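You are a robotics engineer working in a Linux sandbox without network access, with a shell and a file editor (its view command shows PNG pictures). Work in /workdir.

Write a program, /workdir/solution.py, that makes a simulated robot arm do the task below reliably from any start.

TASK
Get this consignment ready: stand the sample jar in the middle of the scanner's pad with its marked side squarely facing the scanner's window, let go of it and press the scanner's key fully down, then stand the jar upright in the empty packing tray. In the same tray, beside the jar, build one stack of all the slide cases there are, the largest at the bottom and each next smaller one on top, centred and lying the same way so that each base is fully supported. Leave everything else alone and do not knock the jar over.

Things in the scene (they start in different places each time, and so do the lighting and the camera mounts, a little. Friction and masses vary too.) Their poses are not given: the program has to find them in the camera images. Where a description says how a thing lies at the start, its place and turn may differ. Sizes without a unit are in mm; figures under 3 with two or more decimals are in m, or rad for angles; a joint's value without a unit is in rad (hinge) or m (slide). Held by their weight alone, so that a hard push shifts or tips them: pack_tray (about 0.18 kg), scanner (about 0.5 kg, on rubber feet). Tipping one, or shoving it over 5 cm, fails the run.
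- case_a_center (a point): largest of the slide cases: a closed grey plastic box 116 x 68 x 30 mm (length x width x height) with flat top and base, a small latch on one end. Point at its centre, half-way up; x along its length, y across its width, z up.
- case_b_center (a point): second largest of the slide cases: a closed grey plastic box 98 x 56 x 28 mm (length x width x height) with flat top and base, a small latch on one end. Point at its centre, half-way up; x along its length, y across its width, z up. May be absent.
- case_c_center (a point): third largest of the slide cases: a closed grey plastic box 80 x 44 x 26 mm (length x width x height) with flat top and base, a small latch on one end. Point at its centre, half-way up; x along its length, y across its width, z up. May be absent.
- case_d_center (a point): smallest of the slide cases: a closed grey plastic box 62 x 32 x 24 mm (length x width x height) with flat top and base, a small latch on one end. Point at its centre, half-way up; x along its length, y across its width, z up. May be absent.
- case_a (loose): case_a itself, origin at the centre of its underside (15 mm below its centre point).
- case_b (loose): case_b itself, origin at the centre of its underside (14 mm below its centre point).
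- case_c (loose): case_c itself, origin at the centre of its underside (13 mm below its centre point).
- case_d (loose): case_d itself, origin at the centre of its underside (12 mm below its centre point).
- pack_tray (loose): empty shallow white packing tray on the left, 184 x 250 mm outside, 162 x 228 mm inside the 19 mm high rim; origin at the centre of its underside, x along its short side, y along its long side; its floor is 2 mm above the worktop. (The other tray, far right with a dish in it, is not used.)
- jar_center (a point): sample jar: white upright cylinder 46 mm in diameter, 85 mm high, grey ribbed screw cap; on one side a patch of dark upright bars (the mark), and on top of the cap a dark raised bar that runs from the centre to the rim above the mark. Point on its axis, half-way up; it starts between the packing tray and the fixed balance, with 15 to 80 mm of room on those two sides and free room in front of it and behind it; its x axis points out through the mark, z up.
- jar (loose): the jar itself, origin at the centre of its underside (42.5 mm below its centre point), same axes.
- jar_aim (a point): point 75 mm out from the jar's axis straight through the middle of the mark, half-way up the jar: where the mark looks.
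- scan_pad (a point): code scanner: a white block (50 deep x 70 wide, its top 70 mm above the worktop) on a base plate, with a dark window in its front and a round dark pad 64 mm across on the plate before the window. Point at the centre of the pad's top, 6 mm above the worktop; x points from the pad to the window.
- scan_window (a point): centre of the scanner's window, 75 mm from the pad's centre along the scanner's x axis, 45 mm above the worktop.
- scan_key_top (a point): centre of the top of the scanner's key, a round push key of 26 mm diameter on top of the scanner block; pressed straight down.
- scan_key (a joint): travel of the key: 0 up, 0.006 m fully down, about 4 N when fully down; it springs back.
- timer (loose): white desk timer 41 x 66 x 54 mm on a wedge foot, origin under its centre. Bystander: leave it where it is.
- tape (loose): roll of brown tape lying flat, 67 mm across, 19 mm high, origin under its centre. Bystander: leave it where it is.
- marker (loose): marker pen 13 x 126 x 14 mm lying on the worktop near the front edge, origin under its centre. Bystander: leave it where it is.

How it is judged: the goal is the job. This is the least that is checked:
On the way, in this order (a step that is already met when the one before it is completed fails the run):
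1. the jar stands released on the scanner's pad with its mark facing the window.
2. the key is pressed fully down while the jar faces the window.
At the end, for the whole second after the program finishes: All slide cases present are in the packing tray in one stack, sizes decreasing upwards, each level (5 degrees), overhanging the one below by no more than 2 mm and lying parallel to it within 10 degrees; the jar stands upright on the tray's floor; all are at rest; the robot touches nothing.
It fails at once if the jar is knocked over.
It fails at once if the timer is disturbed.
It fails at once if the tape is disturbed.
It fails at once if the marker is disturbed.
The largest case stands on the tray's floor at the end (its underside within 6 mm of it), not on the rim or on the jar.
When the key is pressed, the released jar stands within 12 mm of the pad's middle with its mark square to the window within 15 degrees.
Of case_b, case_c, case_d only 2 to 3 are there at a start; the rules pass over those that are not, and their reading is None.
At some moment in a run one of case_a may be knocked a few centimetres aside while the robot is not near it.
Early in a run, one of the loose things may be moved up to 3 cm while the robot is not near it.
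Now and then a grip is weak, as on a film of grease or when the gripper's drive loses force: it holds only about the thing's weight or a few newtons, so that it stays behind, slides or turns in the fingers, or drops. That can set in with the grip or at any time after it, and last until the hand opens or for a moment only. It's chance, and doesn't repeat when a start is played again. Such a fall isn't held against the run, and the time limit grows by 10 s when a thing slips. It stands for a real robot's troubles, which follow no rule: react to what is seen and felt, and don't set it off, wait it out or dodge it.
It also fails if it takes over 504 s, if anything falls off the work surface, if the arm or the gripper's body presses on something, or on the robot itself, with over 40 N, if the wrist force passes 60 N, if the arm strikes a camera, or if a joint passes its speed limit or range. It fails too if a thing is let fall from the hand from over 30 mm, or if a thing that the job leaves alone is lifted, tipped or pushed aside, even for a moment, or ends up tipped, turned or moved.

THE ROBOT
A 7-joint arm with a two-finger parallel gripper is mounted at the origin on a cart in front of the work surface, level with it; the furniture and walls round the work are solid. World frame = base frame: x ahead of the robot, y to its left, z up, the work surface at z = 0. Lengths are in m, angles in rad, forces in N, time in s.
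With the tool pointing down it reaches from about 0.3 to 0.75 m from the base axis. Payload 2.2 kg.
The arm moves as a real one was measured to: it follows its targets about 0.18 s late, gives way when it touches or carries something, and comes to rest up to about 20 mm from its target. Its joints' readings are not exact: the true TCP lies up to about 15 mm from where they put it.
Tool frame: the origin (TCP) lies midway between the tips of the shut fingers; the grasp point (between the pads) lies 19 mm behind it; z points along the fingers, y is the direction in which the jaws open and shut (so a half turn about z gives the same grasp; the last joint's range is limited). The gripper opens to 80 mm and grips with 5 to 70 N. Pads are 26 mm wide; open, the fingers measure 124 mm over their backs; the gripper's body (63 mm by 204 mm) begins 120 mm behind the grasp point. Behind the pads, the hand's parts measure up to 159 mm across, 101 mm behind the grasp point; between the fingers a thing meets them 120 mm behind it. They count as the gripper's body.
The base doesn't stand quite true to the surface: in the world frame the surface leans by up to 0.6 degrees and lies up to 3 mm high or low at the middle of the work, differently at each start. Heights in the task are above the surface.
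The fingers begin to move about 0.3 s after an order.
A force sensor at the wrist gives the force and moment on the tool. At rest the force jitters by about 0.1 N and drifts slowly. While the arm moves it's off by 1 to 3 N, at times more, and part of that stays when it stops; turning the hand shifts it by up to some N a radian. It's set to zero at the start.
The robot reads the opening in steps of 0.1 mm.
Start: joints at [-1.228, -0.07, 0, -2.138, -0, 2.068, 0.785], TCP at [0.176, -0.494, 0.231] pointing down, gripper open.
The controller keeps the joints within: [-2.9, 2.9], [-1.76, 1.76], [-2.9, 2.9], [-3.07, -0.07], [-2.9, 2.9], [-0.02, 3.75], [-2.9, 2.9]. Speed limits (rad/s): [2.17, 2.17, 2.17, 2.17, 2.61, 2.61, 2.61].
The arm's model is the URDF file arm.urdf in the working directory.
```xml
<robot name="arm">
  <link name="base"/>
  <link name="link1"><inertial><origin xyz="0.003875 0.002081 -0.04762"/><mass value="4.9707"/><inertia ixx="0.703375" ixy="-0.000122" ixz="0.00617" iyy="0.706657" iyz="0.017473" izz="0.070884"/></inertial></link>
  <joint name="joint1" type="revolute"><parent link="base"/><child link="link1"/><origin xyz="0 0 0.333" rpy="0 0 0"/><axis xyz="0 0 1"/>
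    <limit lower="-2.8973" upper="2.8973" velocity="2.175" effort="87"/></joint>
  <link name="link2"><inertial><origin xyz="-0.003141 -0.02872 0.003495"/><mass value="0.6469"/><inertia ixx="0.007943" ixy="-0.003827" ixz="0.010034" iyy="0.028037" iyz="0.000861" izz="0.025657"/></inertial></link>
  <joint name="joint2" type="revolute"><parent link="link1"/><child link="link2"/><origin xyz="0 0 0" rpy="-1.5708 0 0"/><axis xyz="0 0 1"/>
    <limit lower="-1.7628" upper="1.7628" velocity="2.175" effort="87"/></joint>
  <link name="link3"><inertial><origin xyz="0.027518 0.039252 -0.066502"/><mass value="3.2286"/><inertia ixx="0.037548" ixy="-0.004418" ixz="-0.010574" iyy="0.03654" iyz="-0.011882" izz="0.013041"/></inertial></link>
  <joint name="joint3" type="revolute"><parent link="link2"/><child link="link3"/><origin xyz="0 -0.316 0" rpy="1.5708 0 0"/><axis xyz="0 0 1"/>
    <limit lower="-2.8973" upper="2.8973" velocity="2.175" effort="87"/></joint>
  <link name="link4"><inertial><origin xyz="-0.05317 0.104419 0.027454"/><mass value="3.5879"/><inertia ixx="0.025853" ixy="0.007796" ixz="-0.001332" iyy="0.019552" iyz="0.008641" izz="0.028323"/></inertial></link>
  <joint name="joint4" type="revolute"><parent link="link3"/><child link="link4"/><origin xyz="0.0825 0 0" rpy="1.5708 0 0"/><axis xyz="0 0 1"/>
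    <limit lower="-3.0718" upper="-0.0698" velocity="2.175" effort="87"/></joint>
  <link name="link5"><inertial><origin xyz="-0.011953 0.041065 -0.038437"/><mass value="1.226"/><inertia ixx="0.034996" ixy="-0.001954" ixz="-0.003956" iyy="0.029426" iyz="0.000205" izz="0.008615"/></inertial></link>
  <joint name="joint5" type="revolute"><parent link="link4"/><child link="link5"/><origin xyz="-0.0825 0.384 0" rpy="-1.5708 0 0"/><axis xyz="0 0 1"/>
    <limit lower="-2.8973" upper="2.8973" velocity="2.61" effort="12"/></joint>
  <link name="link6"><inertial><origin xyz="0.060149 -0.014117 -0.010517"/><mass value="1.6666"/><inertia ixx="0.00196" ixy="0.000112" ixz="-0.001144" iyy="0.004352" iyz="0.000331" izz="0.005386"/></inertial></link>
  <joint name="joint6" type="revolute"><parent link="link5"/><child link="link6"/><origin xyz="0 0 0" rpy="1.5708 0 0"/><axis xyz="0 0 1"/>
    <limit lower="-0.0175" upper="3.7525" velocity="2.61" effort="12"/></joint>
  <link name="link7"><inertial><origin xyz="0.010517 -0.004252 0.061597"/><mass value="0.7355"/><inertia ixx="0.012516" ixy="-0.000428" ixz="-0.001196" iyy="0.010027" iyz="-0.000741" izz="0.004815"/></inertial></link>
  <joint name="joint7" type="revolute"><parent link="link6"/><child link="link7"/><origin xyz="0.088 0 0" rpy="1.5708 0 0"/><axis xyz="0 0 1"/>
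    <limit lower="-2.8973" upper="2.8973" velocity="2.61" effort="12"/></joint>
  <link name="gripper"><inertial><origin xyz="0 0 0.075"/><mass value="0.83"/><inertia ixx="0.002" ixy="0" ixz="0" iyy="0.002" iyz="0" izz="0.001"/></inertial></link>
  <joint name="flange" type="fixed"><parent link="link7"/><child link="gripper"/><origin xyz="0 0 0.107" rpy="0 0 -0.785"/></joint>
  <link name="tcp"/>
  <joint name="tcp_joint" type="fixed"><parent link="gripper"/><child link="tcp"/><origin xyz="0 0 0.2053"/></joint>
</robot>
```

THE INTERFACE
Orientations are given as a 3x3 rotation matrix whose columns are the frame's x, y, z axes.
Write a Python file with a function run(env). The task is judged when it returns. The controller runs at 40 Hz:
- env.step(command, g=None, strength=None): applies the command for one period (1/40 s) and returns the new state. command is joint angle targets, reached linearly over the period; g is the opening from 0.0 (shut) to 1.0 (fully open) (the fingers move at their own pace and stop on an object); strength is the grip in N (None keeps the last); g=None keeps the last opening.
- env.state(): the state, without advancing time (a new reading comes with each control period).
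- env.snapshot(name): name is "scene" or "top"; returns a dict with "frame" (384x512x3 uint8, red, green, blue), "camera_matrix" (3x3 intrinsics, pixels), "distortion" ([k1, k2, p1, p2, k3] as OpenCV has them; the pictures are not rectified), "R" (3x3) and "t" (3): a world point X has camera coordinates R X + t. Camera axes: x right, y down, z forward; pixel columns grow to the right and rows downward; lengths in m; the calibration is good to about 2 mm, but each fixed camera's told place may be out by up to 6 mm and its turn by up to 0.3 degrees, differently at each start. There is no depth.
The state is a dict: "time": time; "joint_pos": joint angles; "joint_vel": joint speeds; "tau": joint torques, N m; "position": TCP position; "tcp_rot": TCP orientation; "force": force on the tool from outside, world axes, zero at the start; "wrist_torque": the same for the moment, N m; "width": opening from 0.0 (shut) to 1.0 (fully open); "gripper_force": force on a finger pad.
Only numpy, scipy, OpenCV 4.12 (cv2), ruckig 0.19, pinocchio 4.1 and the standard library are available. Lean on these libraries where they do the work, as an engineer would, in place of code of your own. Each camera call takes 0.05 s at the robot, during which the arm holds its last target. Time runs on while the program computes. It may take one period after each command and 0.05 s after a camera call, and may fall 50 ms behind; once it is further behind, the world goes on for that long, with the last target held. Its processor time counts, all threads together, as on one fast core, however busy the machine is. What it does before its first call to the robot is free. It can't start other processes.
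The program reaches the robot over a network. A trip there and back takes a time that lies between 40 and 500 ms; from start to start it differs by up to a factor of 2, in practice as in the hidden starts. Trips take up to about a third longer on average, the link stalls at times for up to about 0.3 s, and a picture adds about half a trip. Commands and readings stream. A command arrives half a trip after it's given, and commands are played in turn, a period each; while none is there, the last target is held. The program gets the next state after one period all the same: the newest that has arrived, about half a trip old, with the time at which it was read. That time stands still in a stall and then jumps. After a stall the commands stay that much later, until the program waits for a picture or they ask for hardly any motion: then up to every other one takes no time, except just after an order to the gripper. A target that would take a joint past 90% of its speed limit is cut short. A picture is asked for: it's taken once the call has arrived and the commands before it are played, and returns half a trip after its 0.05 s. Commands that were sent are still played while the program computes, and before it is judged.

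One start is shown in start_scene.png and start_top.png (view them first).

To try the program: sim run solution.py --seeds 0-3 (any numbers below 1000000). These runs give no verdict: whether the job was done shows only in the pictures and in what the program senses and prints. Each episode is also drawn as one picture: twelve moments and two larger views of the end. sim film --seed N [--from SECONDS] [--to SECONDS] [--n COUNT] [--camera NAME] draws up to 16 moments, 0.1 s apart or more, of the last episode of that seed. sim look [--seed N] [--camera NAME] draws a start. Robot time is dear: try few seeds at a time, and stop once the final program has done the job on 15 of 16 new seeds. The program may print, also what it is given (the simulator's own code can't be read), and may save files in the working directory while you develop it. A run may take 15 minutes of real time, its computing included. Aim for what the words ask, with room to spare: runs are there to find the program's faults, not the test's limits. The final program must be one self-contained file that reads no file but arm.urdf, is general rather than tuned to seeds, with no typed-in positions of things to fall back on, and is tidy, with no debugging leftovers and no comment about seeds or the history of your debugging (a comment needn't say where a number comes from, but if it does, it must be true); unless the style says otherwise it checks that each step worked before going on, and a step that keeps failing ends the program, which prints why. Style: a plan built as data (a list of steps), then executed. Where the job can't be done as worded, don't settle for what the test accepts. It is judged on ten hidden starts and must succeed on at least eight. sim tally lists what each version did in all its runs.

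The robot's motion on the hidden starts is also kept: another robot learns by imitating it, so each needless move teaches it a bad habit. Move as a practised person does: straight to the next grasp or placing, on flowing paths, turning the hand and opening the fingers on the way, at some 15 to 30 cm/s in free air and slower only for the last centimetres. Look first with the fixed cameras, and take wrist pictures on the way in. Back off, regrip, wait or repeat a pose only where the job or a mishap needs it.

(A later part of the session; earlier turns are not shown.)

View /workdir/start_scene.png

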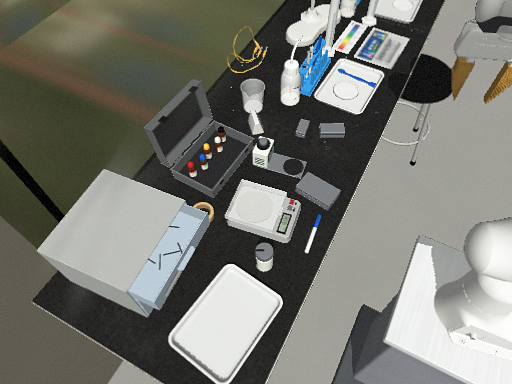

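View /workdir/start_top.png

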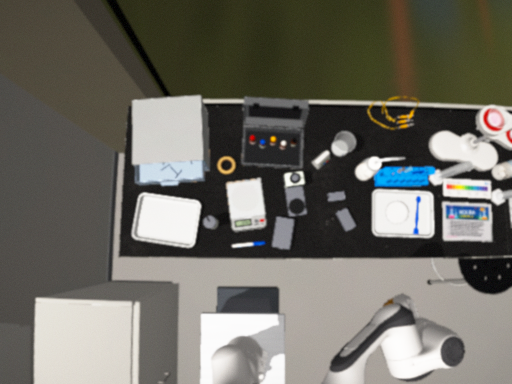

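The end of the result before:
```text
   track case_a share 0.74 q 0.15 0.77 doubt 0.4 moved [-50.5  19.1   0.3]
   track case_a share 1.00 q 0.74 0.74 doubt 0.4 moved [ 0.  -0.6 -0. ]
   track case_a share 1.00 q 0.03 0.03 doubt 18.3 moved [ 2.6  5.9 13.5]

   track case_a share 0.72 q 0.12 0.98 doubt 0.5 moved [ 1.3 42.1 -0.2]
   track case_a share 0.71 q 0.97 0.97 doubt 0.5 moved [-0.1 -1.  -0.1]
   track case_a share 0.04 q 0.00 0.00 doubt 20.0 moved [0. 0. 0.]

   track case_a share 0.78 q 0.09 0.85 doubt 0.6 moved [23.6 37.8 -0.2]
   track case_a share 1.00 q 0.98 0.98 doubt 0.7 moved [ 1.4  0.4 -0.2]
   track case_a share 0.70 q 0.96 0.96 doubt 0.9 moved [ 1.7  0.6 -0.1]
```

```bash
cd /workdir; cat > dev/drop.py <<'EOF'

# ---- forced drops, to try the recovery
_run2 = run
def run(env):
    rng = np.random.default_rng(int(abs(env.snapshot('top')['t'][0]) * 1e7))
    todo = {w: rng.uniform(-0.3, 0.15) for w in WIDTHS}
    class Dropper:
        n = 0; w = 0
        def step(self, q, g=None, strength=None):
            s = env.state()
            for w, y in list(todo.items()):
                if g == 0 and s['gripper_force'] > 35 and abs(s['width'] * 80 - w) < 1.5 and s['position'][1] > y and s['position'][2] > 0.05:
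                    del todo[w]; self.n = 8; self.w = w; print('FORCED DROP', w, s['time'], s['position'].round(3))
            if self.n: self.n -= 1; g = min((self.w + 8) / 80, 1)
            return env.step(q, g, strength)
        state = staticmethod(env.state); snapshot = staticmethod(env.snapshot)
    _run2(Dropper())
EOF
(cat dev/trial.py dev/drop.py; echo 'WIDTHS=[65.3,53.3,41.2,29.2]') > dev/droptrial.py; sim run dev/droptrial.py --seeds 10-11 > logs/d1.txt; grep -v ' look ' logs/d1.txt | awk '/track/ && $6>0.74 && $7>0.74 {n=split($0,a,/[][]/); split(a[2],b," "); if (b[1]^2+b[2]^2<25) next} {print}' | cut -c1-170
```

```text
seed 10: ran (75.02 s, 1.38 s of it while the program computed)
  peaks (forces smoothed over 0.04 s; joint_speed as a share of its limit): {'wrist_N': 15.26, 'joint_speed': 0.57}
  printed:
        mark -63.9
      1.5 s  put the jar on the scanner
        mark -1.2
      pick jar shift 0.000 h 0.036 open 0.072 room 20
      gripped jar t=8.6 w 43.2 F 40.0 err [-1.1  0.3  0.5 -1.4  2.4] fz 1.1
      set jar t=12.9 err [ 0.  -0.3  1.4  0.2 -0.3] ref -1.0 fz 3.9 room 37
     13.4 s  press the scanner's key
        mark 0.3
      on pad [ 1.8 -0.2] -0.0
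      key travel 5.6 bottom -6.4 F 13.0
     17.7 s  put the jar on the tray
      pick jar shift 0.000 h 0.036 open 0.072 room 37
      gripped jar t=21.0 w 43.2 F 40.0 err [ 0.   0.5  0.3  0.3 -0.2] fz 2.1
      set jar t=26.1 err [-0.2 -1.6  0.8 -1.   2.6] ref -1.0 fz 5.1 room 20
     26.6 s  put the case_a on the tray
        mark -0.8
      pick case_a shift 0.000 h 0.008 open 0.080 room 46
      gripped case_a t=33.1 w 65.4 F 40.0 err [-0.2  0.1  0.   3.2  0.4] fz 0.5
    FORCED DROP 65.3 35.9083 [0.511 0.132 0.091]
      set case_a t=37.0 err [ 0.2 -1.   4.9 -0.6  1.2] ref -1.0 fz 3.7 room 13
     37.6 s  put the case_b on the case_a
        mark -0.1
      pick case_b shift 0.000 h 0.008 open 0.076 room 46
      gripped case_b t=43.5 w 53.5 F 40.0 err [ 0.3  0.1  0.5  0.7 -0.4] fz 0.5
    FORCED DROP 53.3 45.275 [ 0.462 -0.167  0.094]
             the case_b slipped out of the fingers
     46.5 s  put the case_b on the case_a
       track case_b share 1.00 q 0.04 0.81 doubt 0.3 moved [-19.8 -37.9  12. ]
        mark -0.2
      pick case_b shift 0.000 h 0.019000000000000003 open 0.068 room -11
      gripped case_b t=52.6 w 67.9 F 6.8 err [ 0.3 -0.8 11.1 -0.7 -1.6] fz 11.1
             a finger struck something beside the case_b
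     54.0 s  put the case_b on the case_a
        mark 0.2
      pick case_b shift 0.000 h 0.019000000000000003 open 0.068 room -11
      gripped case_b t=56.7 w 67.9 F 4.9 err [ 0.3  0.3 10.4 -2.1 -1.4] fz 9.0
             a finger struck something beside the case_b
     57.7 s  put the case_b on the case_a
       track case_a share 1.00 q 0.88 0.88 doubt 0.7 moved [ 2.7  7.5 -0.3]
        mark -0.0
      pick case_b shift 0.000 h 0.019000000000000003 open 0.068 room -11
      gripped case_b t=60.4 w 67.9 F 4.8 err [ 0.2  0.1 10.3 -2.5 -1.6] fz 7.7
             a finger struck something beside the case_b
     61.5 s  put the case_b on the case_a
       track case_a share 1.00 q 0.03 0.91 doubt 0.6 moved [28.6 55.6  2.4]
        mark 3.3
       near wall case_a [0.0790835  0.04954813]
       near wall case_a [0.0790835  0.04954813]
     63.1 s  put the case_a on the tray
       track jar share 1.00 q 0.59 0.59 doubt 0.6 moved [ 0.6  0.5 -2.8]
        mark -2.5
       near wall case_a [0.07883629 0.04953717]
      pick case_a shift -0.023 h 0.008 open 0.080 room 4
      gripped case_a t=68.3 w 65.4 F 37.5 err [ 0.2 -1.1  0.  -0.8  0.2] fz 0.7
      set case_a t=71.8 err [-1.1 -1.4 -0.2 -0.7  2.9] ref -1.0 fz 2.7 room 13
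    stopped: cannot put the case_b on the case_a: a finger struck something beside the case_b
    WEAK 3.65 s after grip at t=36.7, lasted 0.31, back, pos [0.527 0.294 0.025]
    WEAK 2.47 s after grip at t=46.0, lasted 0.44, DROPPED, pos [0.506 0.14  0.092]
    GRIPS 5
    LOG run_49612_2493.pkl
seed 11: ran (71.83 s, 3.23 s of it while the program computed)
  peaks (forces smoothed over 0.04 s; joint_speed as a share of its limit): {'wrist_N': 12.02, 'joint_speed': 0.75}
  printed:
        mark -146.7
      1.7 s  put the jar on the scanner
       track jar share 0.82 q 0.79 0.79 doubt 0.4 moved [5.7 1.9 1.6]
        mark 3.0
      pick jar shift 0.000 h 0.036 open 0.072 room 17
      gripped jar t=9.9 w 43.2 F 40.0 err [-0.2 -0.   0.3  0.7 -0.1] fz 1.0
       track scanner share 0.53 q 0.98 0.98 doubt 0.5 moved [ 6.4  2.6 -0.6]
      set jar t=14.3 err [-0.6  0.2  2.   0.9  2.9] ref -1.0 fz 4.2 room 33
     14.8 s  press the scanner's key
       track tray share 1.00 q 1.00 1.00 doubt 0.4 moved [6.6 3.7 0. ]
        mark -4.8
      on pad [-1.1  0.8] -4.7
      key travel 4.6 bottom -4.6 F 11.5
     19.3 s  put the jar on the tray
      pick jar shift 0.000 h 0.036 open 0.072 room 34
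      gripped jar t=22.5 w 43.2 F 40.0 err [-0.9  0.8 -0.   0.3  3. ] fz 1.2
      set jar t=28.1 err [-0.6 -1.9 -2.6 -0.9  3.6] ref -1.0 fz 9.0 room 21
     28.6 s  put the case_a on the tray
       track case_a share 0.73 q 0.89 0.89 doubt 0.5 moved [ 6.7  1.9 -0.3]
       track case_b share 0.80 q 0.97 0.97 doubt 0.6 moved [ 6.4  2.  -0.3]
        mark 1.2
      pick case_a shift 0.000 h 0.008 open 0.080 room 29
      gripped case_a t=34.9 w 65.4 F 40.0 err [-0.8  0.8  0.1  1.5  3.7] fz 0.1
    FORCED DROP 65.3 36.7167 [ 0.547 -0.141  0.104]
             the case_a slipped out of the fingers
     38.0 s  put the case_a on the tray
       track case_a share 1.00 q 0.52 0.76 doubt 0.3 moved [ 6.1 -8.5  5.9]
       track case_c share 1.00 q 0.84 0.84 doubt 0.5 moved [ 6.3  2.  -0.1]
        mark -1.7
      pick case_a shift 0.000 h 0.02 open 0.080 room 1
      gripped case_a t=44.7 w 65.0 F 40.0 err [-0.9 -1.1  0.3 -0.6  3.3] fz 0.5
             the grip on the case_a went weak
     45.8 s  put the case_a on the tray
      pick case_a shift 0.000 h 0.02 open 0.080 room 1
      gripped case_a t=46.8 w 63.3 F 40.1 err [-0.9 -0.8  0.4 -0.1  3. ] fz 0.1
      set case_a t=49.4 err [-1.6 -1.9  0.1 -1.   7. ] ref -1.0 fz 0.8 room 20
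     49.9 s  put the case_b on the case_a
        mark 1.7
      pick case_b shift 0.000 h 0.008 open 0.076 room 27
      gripped case_b t=56.0 w 53.0 F 40.0 err [-0.6  1.3 -0.1  2.8  4.2] fz -0.1
    FORCED DROP 53.3 57.4917 [ 0.484 -0.284  0.082]
             the case_b slipped out of the fingers
     58.9 s  put the case_b on the case_a
       track case_b share 1.00 q 0.17 0.17 doubt 0.9 moved [-1.9 -1.5 -0.5]
        mark -1.4
        cand [0.098 0.056 0.028] 0.24 0.0 [ 0.402  0.022  0.52   0.005  0.026 -0.049] 0.4 [0.0009 0.0014 0.0094 0.002  0.0482 0.0225]
        cand [0.098 0.056 0.028] 0.24 0.024 [ 0.401  0.022  0.516  0.007  0.018 -0.036] 0.41 [0.001  0.0013 0.009  0.0019 0.044  0.0223]
        cand [0.098 0.056 0.028] 0.24 0.048 [ 0.401  0.015  0.527  0.026 -0.067 -0.059] 0.34 [0.0011 0.002  0.0095 0.0023 0.0744 0.0261]
        cand [0.098 0.056 0.028] 0.22 0.0 [ 0.381  0.056  0.497 -0.022  0.046  0.006] 0.37 [0.0009 0.0012 0.0098 0.0018 0.0453 0.0236]
        cand [0.098 0.056 0.028] 0.22 0.024 [0.377 0.055 0.514 0.038 0.255 0.187] 0.24 [0.0019 0.0012 0.0102 0.0021 0.0409 0.0628]
        cand [0.098 0.056 0.028] 0.22 0.048 [ 0.387  0.056  0.494  0.059  0.036 -0.029] 0.32 [0.0008 0.0013 0.0075 0.0023 0.0361 0.022 ]
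        cand [0.098 0.056 0.028] 0.22 0.0 [ 0.396 -0.     0.493 -0.025 -0.023 -0.005] 0.39 [0.0012 0.002  0.0086 0.0026 0.0635 0.0248]
        cand [0.098 0.056 0.028] 0.22 0.024 [0.398 0.003 0.495 0.008 0.127 0.048] 0.31 [0.0009 0.0021 0.0088 0.0027 0.0526 0.0278]
        cand [0.098 0.056 0.028] 0.22 0.048 [ 0.407 -0.004  0.494  0.067 -0.194 -0.076] 0.25 [0.0013 0.0017 0.0085 0.0021 0.0692 0.0298]
        cand [0.098 0.028 0.056] 0.29 0.0 [ 0.496  0.199 -0.129 -0.013  0.089 -0.027] 0.41 [0.0012 0.0014 0.0057 0.0023 0.0274 0.0187]
        cand [0.098 0.028 0.056] 0.29 0.024 [ 0.495  0.191 -0.126  0.036  0.11  -0.051] 0.3 [0.0017 0.0018 0.0069 0.0025 0.0358 0.0246]
        cand [0.098 0.028 0.056] 0.29 0.048 [ 0.492  0.193 -0.13   0.038  0.132 -0.033] 0.28 [0.0198 0.0032 0.0072 0.0031 0.0433 0.0263]
        cand [0.098 0.028 0.056] 0.28 0.0 [ 0.398  0.028  0.515  0.021 -0.063 -0.027] 0.33 [0.0012 0.0021 0.0092 0.0022 0.0338 0.0242]
        cand [0.098 0.028 0.056] 0.28 0.024 [ 0.392  0.033  0.528  0.035  0.118 -0.058] 0.36 [0.0013 0.0015 0.0088 0.0023 0.0256 0.0217]
        cand [0.098 0.028 0.056] 0.28 0.048 [ 0.391  0.019  0.532  0.082 -0.051  0.033] 0.26 [0.0024 0.0024 0.0085 0.0023 0.0471 0.0354]
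        cand [0.098 0.028 0.056] 0.27 0.0 [ 0.387  0.045  0.501 -0.051  0.039 -0.014] 0.44 [0.0011 0.0015 0.0084 0.0019 0.0302 0.0193]
        cand [0.098 0.028 0.056] 0.27 0.024 [0.382 0.042 0.502 0.    0.058 0.021] 0.35 [0.0015 0.0019 0.0086 0.0019 0.0398 0.0232]
        cand [0.098 0.028 0.056] 0.27 0.048 [ 0.388  0.041  0.498  0.032  0.05  -0.055] 0.38 [0.0011 0.0021 0.0078 0.0021 0.0361 0.0215]
             the case_b is nowhere to be seen
     62.3 s  put the case_b on the case_a
       track case_b share 1.00 q 0.16 0.16 doubt 0.8 moved [-1.  -2.2 -0.7]
        mark -0.5
        cand [0.098 0.056 0.028] 0.23 0.0 [ 0.402  0.021  0.514  0.005  0.002 -0.041] 0.39 [0.0009 0.0014 0.0095 0.0019 0.0469 0.0227]
        cand [0.098 0.056 0.028] 0.23 0.024 [ 0.402  0.023  0.544  0.036  0.111 -0.084] 0.26 [0.001  0.0015 0.0119 0.0026 0.0475 0.0295]
        cand [0.098 0.056 0.028] 0.23 0.048 [ 0.399  0.009  0.539  0.086 -0.126  0.07 ] 0.25 [0.0014 0.0017 0.0092 0.0024 0.0625 0.0521]
        cand [0.098 0.056 0.028] 0.23 0.0 [ 0.494  0.182 -0.13  -0.018 -0.216 -0.013] 0.34 [0.0011 0.0011 0.0068 0.0025 0.0411 0.0256]
        cand [0.098 0.056 0.028] 0.23 0.024 [ 0.493  0.178 -0.128  0.039  0.04  -0.046] 0.27 [0.0015 0.0019 0.0068 0.0024 0.0614 0.024 ]
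        cand [0.098 0.056 0.028] 0.23 0.048 [ 0.492  0.178 -0.128  0.037  0.048 -0.035] 0.28 [0.001  0.0015 0.0067 0.0021 0.0518 0.0241]
        cand [0.098 0.056 0.028] 0.23 0.0 [ 0.386  0.008  0.539 -0.001 -0.01  -0.108] 0.39 [0.0008 0.0017 0.0098 0.0021 0.0535 0.0255]
        cand [0.098 0.056 0.028] 0.23 0.024 [0.376 0.005 0.538 0.032 0.083 0.013] 0.33 [0.0009 0.0017 0.009  0.0018 0.0558 0.0271]
        cand [0.098 0.056 0.028] 0.23 0.048 [ 0.38   0.004  0.535  0.066  0.067 -0.051] 0.29 [0.0008 0.0012 0.0084 0.0018 0.0383 0.0272]
        cand [0.098 0.028 0.056] 0.3 0.0 [ 0.397  0.027  0.517  0.021 -0.074 -0.03 ] 0.32 [0.0011 0.0018 0.0087 0.002  0.0273 0.0216]
        cand [0.098 0.028 0.056] 0.3 0.024 [ 0.393  0.034  0.527  0.037  0.122 -0.059] 0.33 [0.001  0.0015 0.0084 0.0023 0.0234 0.0199]
        cand [0.098 0.028 0.056] 0.3 0.048 [ 0.39   0.02   0.536  0.084 -0.031  0.048] 0.29 [0.0018 0.0022 0.0085 0.002  0.0405 0.0284]
        cand [0.098 0.028 0.056] 0.28 0.0 [ 0.496  0.199 -0.129 -0.013  0.09  -0.029] 0.42 [0.0012 0.0015 0.0059 0.0022 0.0277 0.0194]
        cand [0.098 0.028 0.056] 0.28 0.024 [ 0.491  0.193 -0.131  0.034  0.142 -0.021] 0.3 [0.0023 0.0022 0.0064 0.0062 0.0524 0.0225]
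        cand [0.098 0.028 0.056] 0.28 0.048 [ 0.499  0.191 -0.123  0.038  0.119 -0.068] 0.28 [0.0021 0.0019 0.0072 0.0027 0.0389 0.0255]
        cand [0.098 0.028 0.056] 0.27 0.0 [ 0.385  0.043  0.496 -0.05   0.003  0.003] 0.43 [0.0015 0.0018 0.009  0.0019 0.039  0.0224]
        cand [0.098 0.028 0.056] 0.27 0.024 [ 0.381  0.046  0.501 -0.002  0.143  0.025] 0.35 [0.0012 0.0022 0.0084 0.0017 0.0395 0.0213]
        cand [0.098 0.028 0.056] 0.27 0.048 [ 0.388  0.041  0.497  0.031  0.036 -0.053] 0.38 [0.0011 0.0021 0.0077 0.0022 0.0354 0.0211]
             the case_b is nowhere to be seen
     64.3 s  put the case_b on the case_a
       track case_b share 1.00 q 0.13 0.13 doubt 0.9 moved [-1.2 -1.6  1.1]
        mark 0.3
        cand [0.098 0.056 0.028] 0.23 0.0 [ 0.402  0.02   0.511  0.006 -0.057 -0.031] 0.41 [0.0009 0.0014 0.0088 0.0018 0.0458 0.0222]
        cand [0.098 0.056 0.028] 0.23 0.024 [ 0.401  0.022  0.535  0.035  0.089 -0.061] 0.26 [0.001  0.0015 0.0124 0.0027 0.0483 0.0305]
        cand [0.098 0.056 0.028] 0.23 0.048 [ 0.399  0.009  0.533  0.085 -0.1    0.055] 0.23 [0.0017 0.0017 0.0097 0.0024 0.0657 0.0738]
        cand [0.098 0.056 0.028] 0.22 0.0 [ 0.489  0.182 -0.128 -0.013 -0.272 -0.018] 0.34 [0.0012 0.0012 0.0066 0.0031 0.0401 0.0242]
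        cand [0.098 0.056 0.028] 0.22 0.024 [ 0.481  0.178 -0.131  0.038  0.001 -0.036] 0.26 [0.0015 0.0019 0.0065 0.0029 0.0642 0.0236]
        cand [0.098 0.056 0.028] 0.22 0.048 [ 0.491  0.177 -0.128  0.037  0.02  -0.04 ] 0.28 [0.0012 0.0016 0.0066 0.0025 0.0552 0.024 ]
        cand [0.098 0.056 0.028] 0.22 0.0 [ 0.379  0.054  0.498 -0.023 -0.059  0.011] 0.37 [0.0011 0.0017 0.0091 0.0022 0.0717 0.023 ]
        cand [0.098 0.056 0.028] 0.22 0.024 [0.374 0.055 0.516 0.036 0.263 0.316] 0.28 [0.002  0.001  0.0098 0.0019 0.0379 0.0674]
        cand [0.098 0.056 0.028] 0.22 0.048 [ 0.388  0.055  0.495  0.061 -0.016 -0.034] 0.33 [0.0008 0.0014 0.0079 0.0022 0.0414 0.021 ]
        cand [0.098 0.028 0.056] 0.28 0.0 [ 0.391  0.038  0.508  0.019  0.159 -0.048] 0.31 [0.001  0.0022 0.011  0.0025 0.0345 0.0241]
        cand [0.098 0.028 0.056] 0.28 0.024 [ 0.392  0.032  0.529  0.035  0.102 -0.053] 0.35 [0.0012 0.0015 0.0088 0.0023 0.0246 0.0224]
        cand [0.098 0.028 0.056] 0.28 0.048 [ 0.392  0.018  0.53   0.081 -0.068  0.011] 0.29 [0.002  0.0023 0.0083 0.0022 0.0449 0.0286]
        cand [0.098 0.028 0.056] 0.28 0.0 [ 0.484  0.201 -0.13  -0.012  0.102 -0.018] 0.43 [0.0015 0.0013 0.0061 0.0021 0.022  0.0222]
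        cand [0.098 0.028 0.056] 0.28 0.024 [ 0.481  0.194 -0.135  0.033  0.129 -0.011] 0.29 [0.0014 0.0019 0.0065 0.0047 0.0464 0.0222]
        cand [0.098 0.028 0.056] 0.28 0.048 [ 0.491  0.192 -0.136  0.041 -0.177 -0.01 ] 0.16 [0.0021 0.002  0.0111 0.0061 0.046  0.0347]
        cand [0.098 0.028 0.056] 0.27 0.0 [ 0.386  0.044  0.501 -0.05   0.013 -0.009] 0.43 [0.0015 0.0017 0.0084 0.0019 0.0385 0.0198]
        cand [0.098 0.028 0.056] 0.27 0.024 [ 0.382  0.042  0.5   -0.003  0.07   0.048] 0.35 [0.0014 0.0019 0.0084 0.0019 0.0394 0.0226]
        cand [0.098 0.028 0.056] 0.27 0.048 [ 0.388  0.042  0.497  0.032  0.061 -0.048] 0.37 [0.0011 0.0019 0.0076 0.0019 0.0334 0.0195]
             the case_b is nowhere to be seen
     66.4 s  put the case_b on the case_a
       track case_b share 1.00 q 0.12 0.12 doubt 1.0 moved [-1.6 -1.3  1.5]
        mark -0.5
        cand [0.098 0.056 0.028] 0.23 0.0 [ 0.378  0.056  0.497 -0.022 -0.006  0.01 ] 0.37 [0.0013 0.0017 0.01   0.0023 0.0765 0.024 ]
        cand [0.098 0.056 0.028] 0.23 0.024 [ 0.378  0.056  0.496 -0.022  0.006  0.011] 0.37 [0.0011 0.0017 0.0092 0.0023 0.0757 0.023 ]
        cand [0.098 0.056 0.028] 0.23 0.048 [0.368 0.054 0.498 0.054 0.235 0.031] 0.27 [0.0013 0.0013 0.0082 0.0025 0.0337 0.0413]
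        cand [0.098 0.056 0.028] 0.23 0.0 [ 0.402  0.02   0.516  0.007 -0.023 -0.035] 0.4 [0.0009 0.0015 0.0094 0.0019 0.0523 0.0233]
        cand [0.098 0.056 0.028] 0.23 0.024 [ 0.401  0.023  0.534  0.039  0.13  -0.079] 0.28 [0.0009 0.0013 0.0113 0.0019 0.0377 0.0293]
        cand [0.098 0.056 0.028] 0.23 0.048 [ 0.398  0.008  0.537  0.085 -0.129  0.145] 0.25 [0.0016 0.0018 0.0093 0.0025 0.076  0.0494]
        cand [0.098 0.056 0.028] 0.22 0.0 [ 0.385  0.007  0.544 -0.003 -0.02  -0.135] 0.39 [0.0009 0.0014 0.0107 0.002  0.0547 0.0266]
        cand [0.098 0.056 0.028] 0.22 0.024 [0.377 0.005 0.536 0.032 0.07  0.007] 0.35 [0.0009 0.0017 0.0081 0.0019 0.0555 0.025 ]
        cand [0.098 0.056 0.028] 0.22 0.048 [ 0.38   0.004  0.535  0.068  0.035 -0.055] 0.29 [0.001  0.0016 0.0082 0.0017 0.0521 0.0237]
        cand [0.098 0.028 0.056] 0.28 0.0 [ 0.398  0.025  0.514  0.019 -0.117 -0.011] 0.32 [0.0011 0.0018 0.009  0.002  0.0265 0.0217]
        cand [0.098 0.028 0.056] 0.28 0.024 [ 0.391  0.034  0.523  0.036  0.133 -0.048] 0.31 [0.0012 0.0015 0.0083 0.0023 0.0262 0.0208]
        cand [0.098 0.028 0.056] 0.28 0.048 [ 0.387  0.019  0.533  0.083 -0.02   0.103] 0.28 [0.0019 0.0022 0.0083 0.0021 0.0379 0.034 ]
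        cand [0.098 0.028 0.056] 0.28 0.0 [ 0.495  0.199 -0.133 -0.013  0.092 -0.015] 0.41 [0.0012 0.0015 0.0062 0.0023 0.028  0.0211]
        cand [0.098 0.028 0.056] 0.28 0.024 [ 0.496  0.191 -0.124  0.036  0.12  -0.063] 0.31 [0.0016 0.0017 0.0066 0.0024 0.0348 0.0221]
        cand [0.098 0.028 0.056] 0.28 0.048 [ 0.492  0.193 -0.132  0.037  0.155 -0.035] 0.28 [0.0027 0.0021 0.0073 0.0026 0.0416 0.0256]
        cand [0.098 0.028 0.056] 0.26 0.0 [ 0.387  0.053  0.475 -0.019  0.307  0.047] 0.14 [0.0027 0.0054 0.0115 0.0018 0.1058 0.0267]
        cand [0.098 0.028 0.056] 0.26 0.024 [ 0.404  0.029  0.488  0.017 -0.107 -0.063] 0.21 [0.0021 0.0024 0.0193 0.0024 0.0409 0.0379]
        cand [0.098 0.028 0.056] 0.26 0.048 [0.396 0.035 0.423 0.028 0.001 0.031] 0.16 [0.0014 0.0021 0.0205 0.0024 0.0375 0.0297]
             the case_b is nowhere to be seen
    stopped: cannot put the case_b on the case_a: the case_b is nowhere to be seen
    WEAK 2.62 s after grip at t=37.5, lasted 0.38, DROPPED, pos [0.524 0.18  0.093]
    WEAK 0.21 s after grip at t=44.9, lasted 0.33, opened, pos [0.532 0.157 0.024]
    WEAK 2.21 s after grip at t=58.2, lasted 0.38, DROPPED, pos [0.501 0.001 0.084]
    GRIPS 6
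    LOG run_49187_2138.pkl
seed 10 drawn, picture: /workdir/pics/film_86_10.png
seed 11 drawn, picture: /workdir/pics/film_86_11.png
2 run
```

View /workdir/pics/film_86_10.png

View /workdir/pics/film_86_11.png

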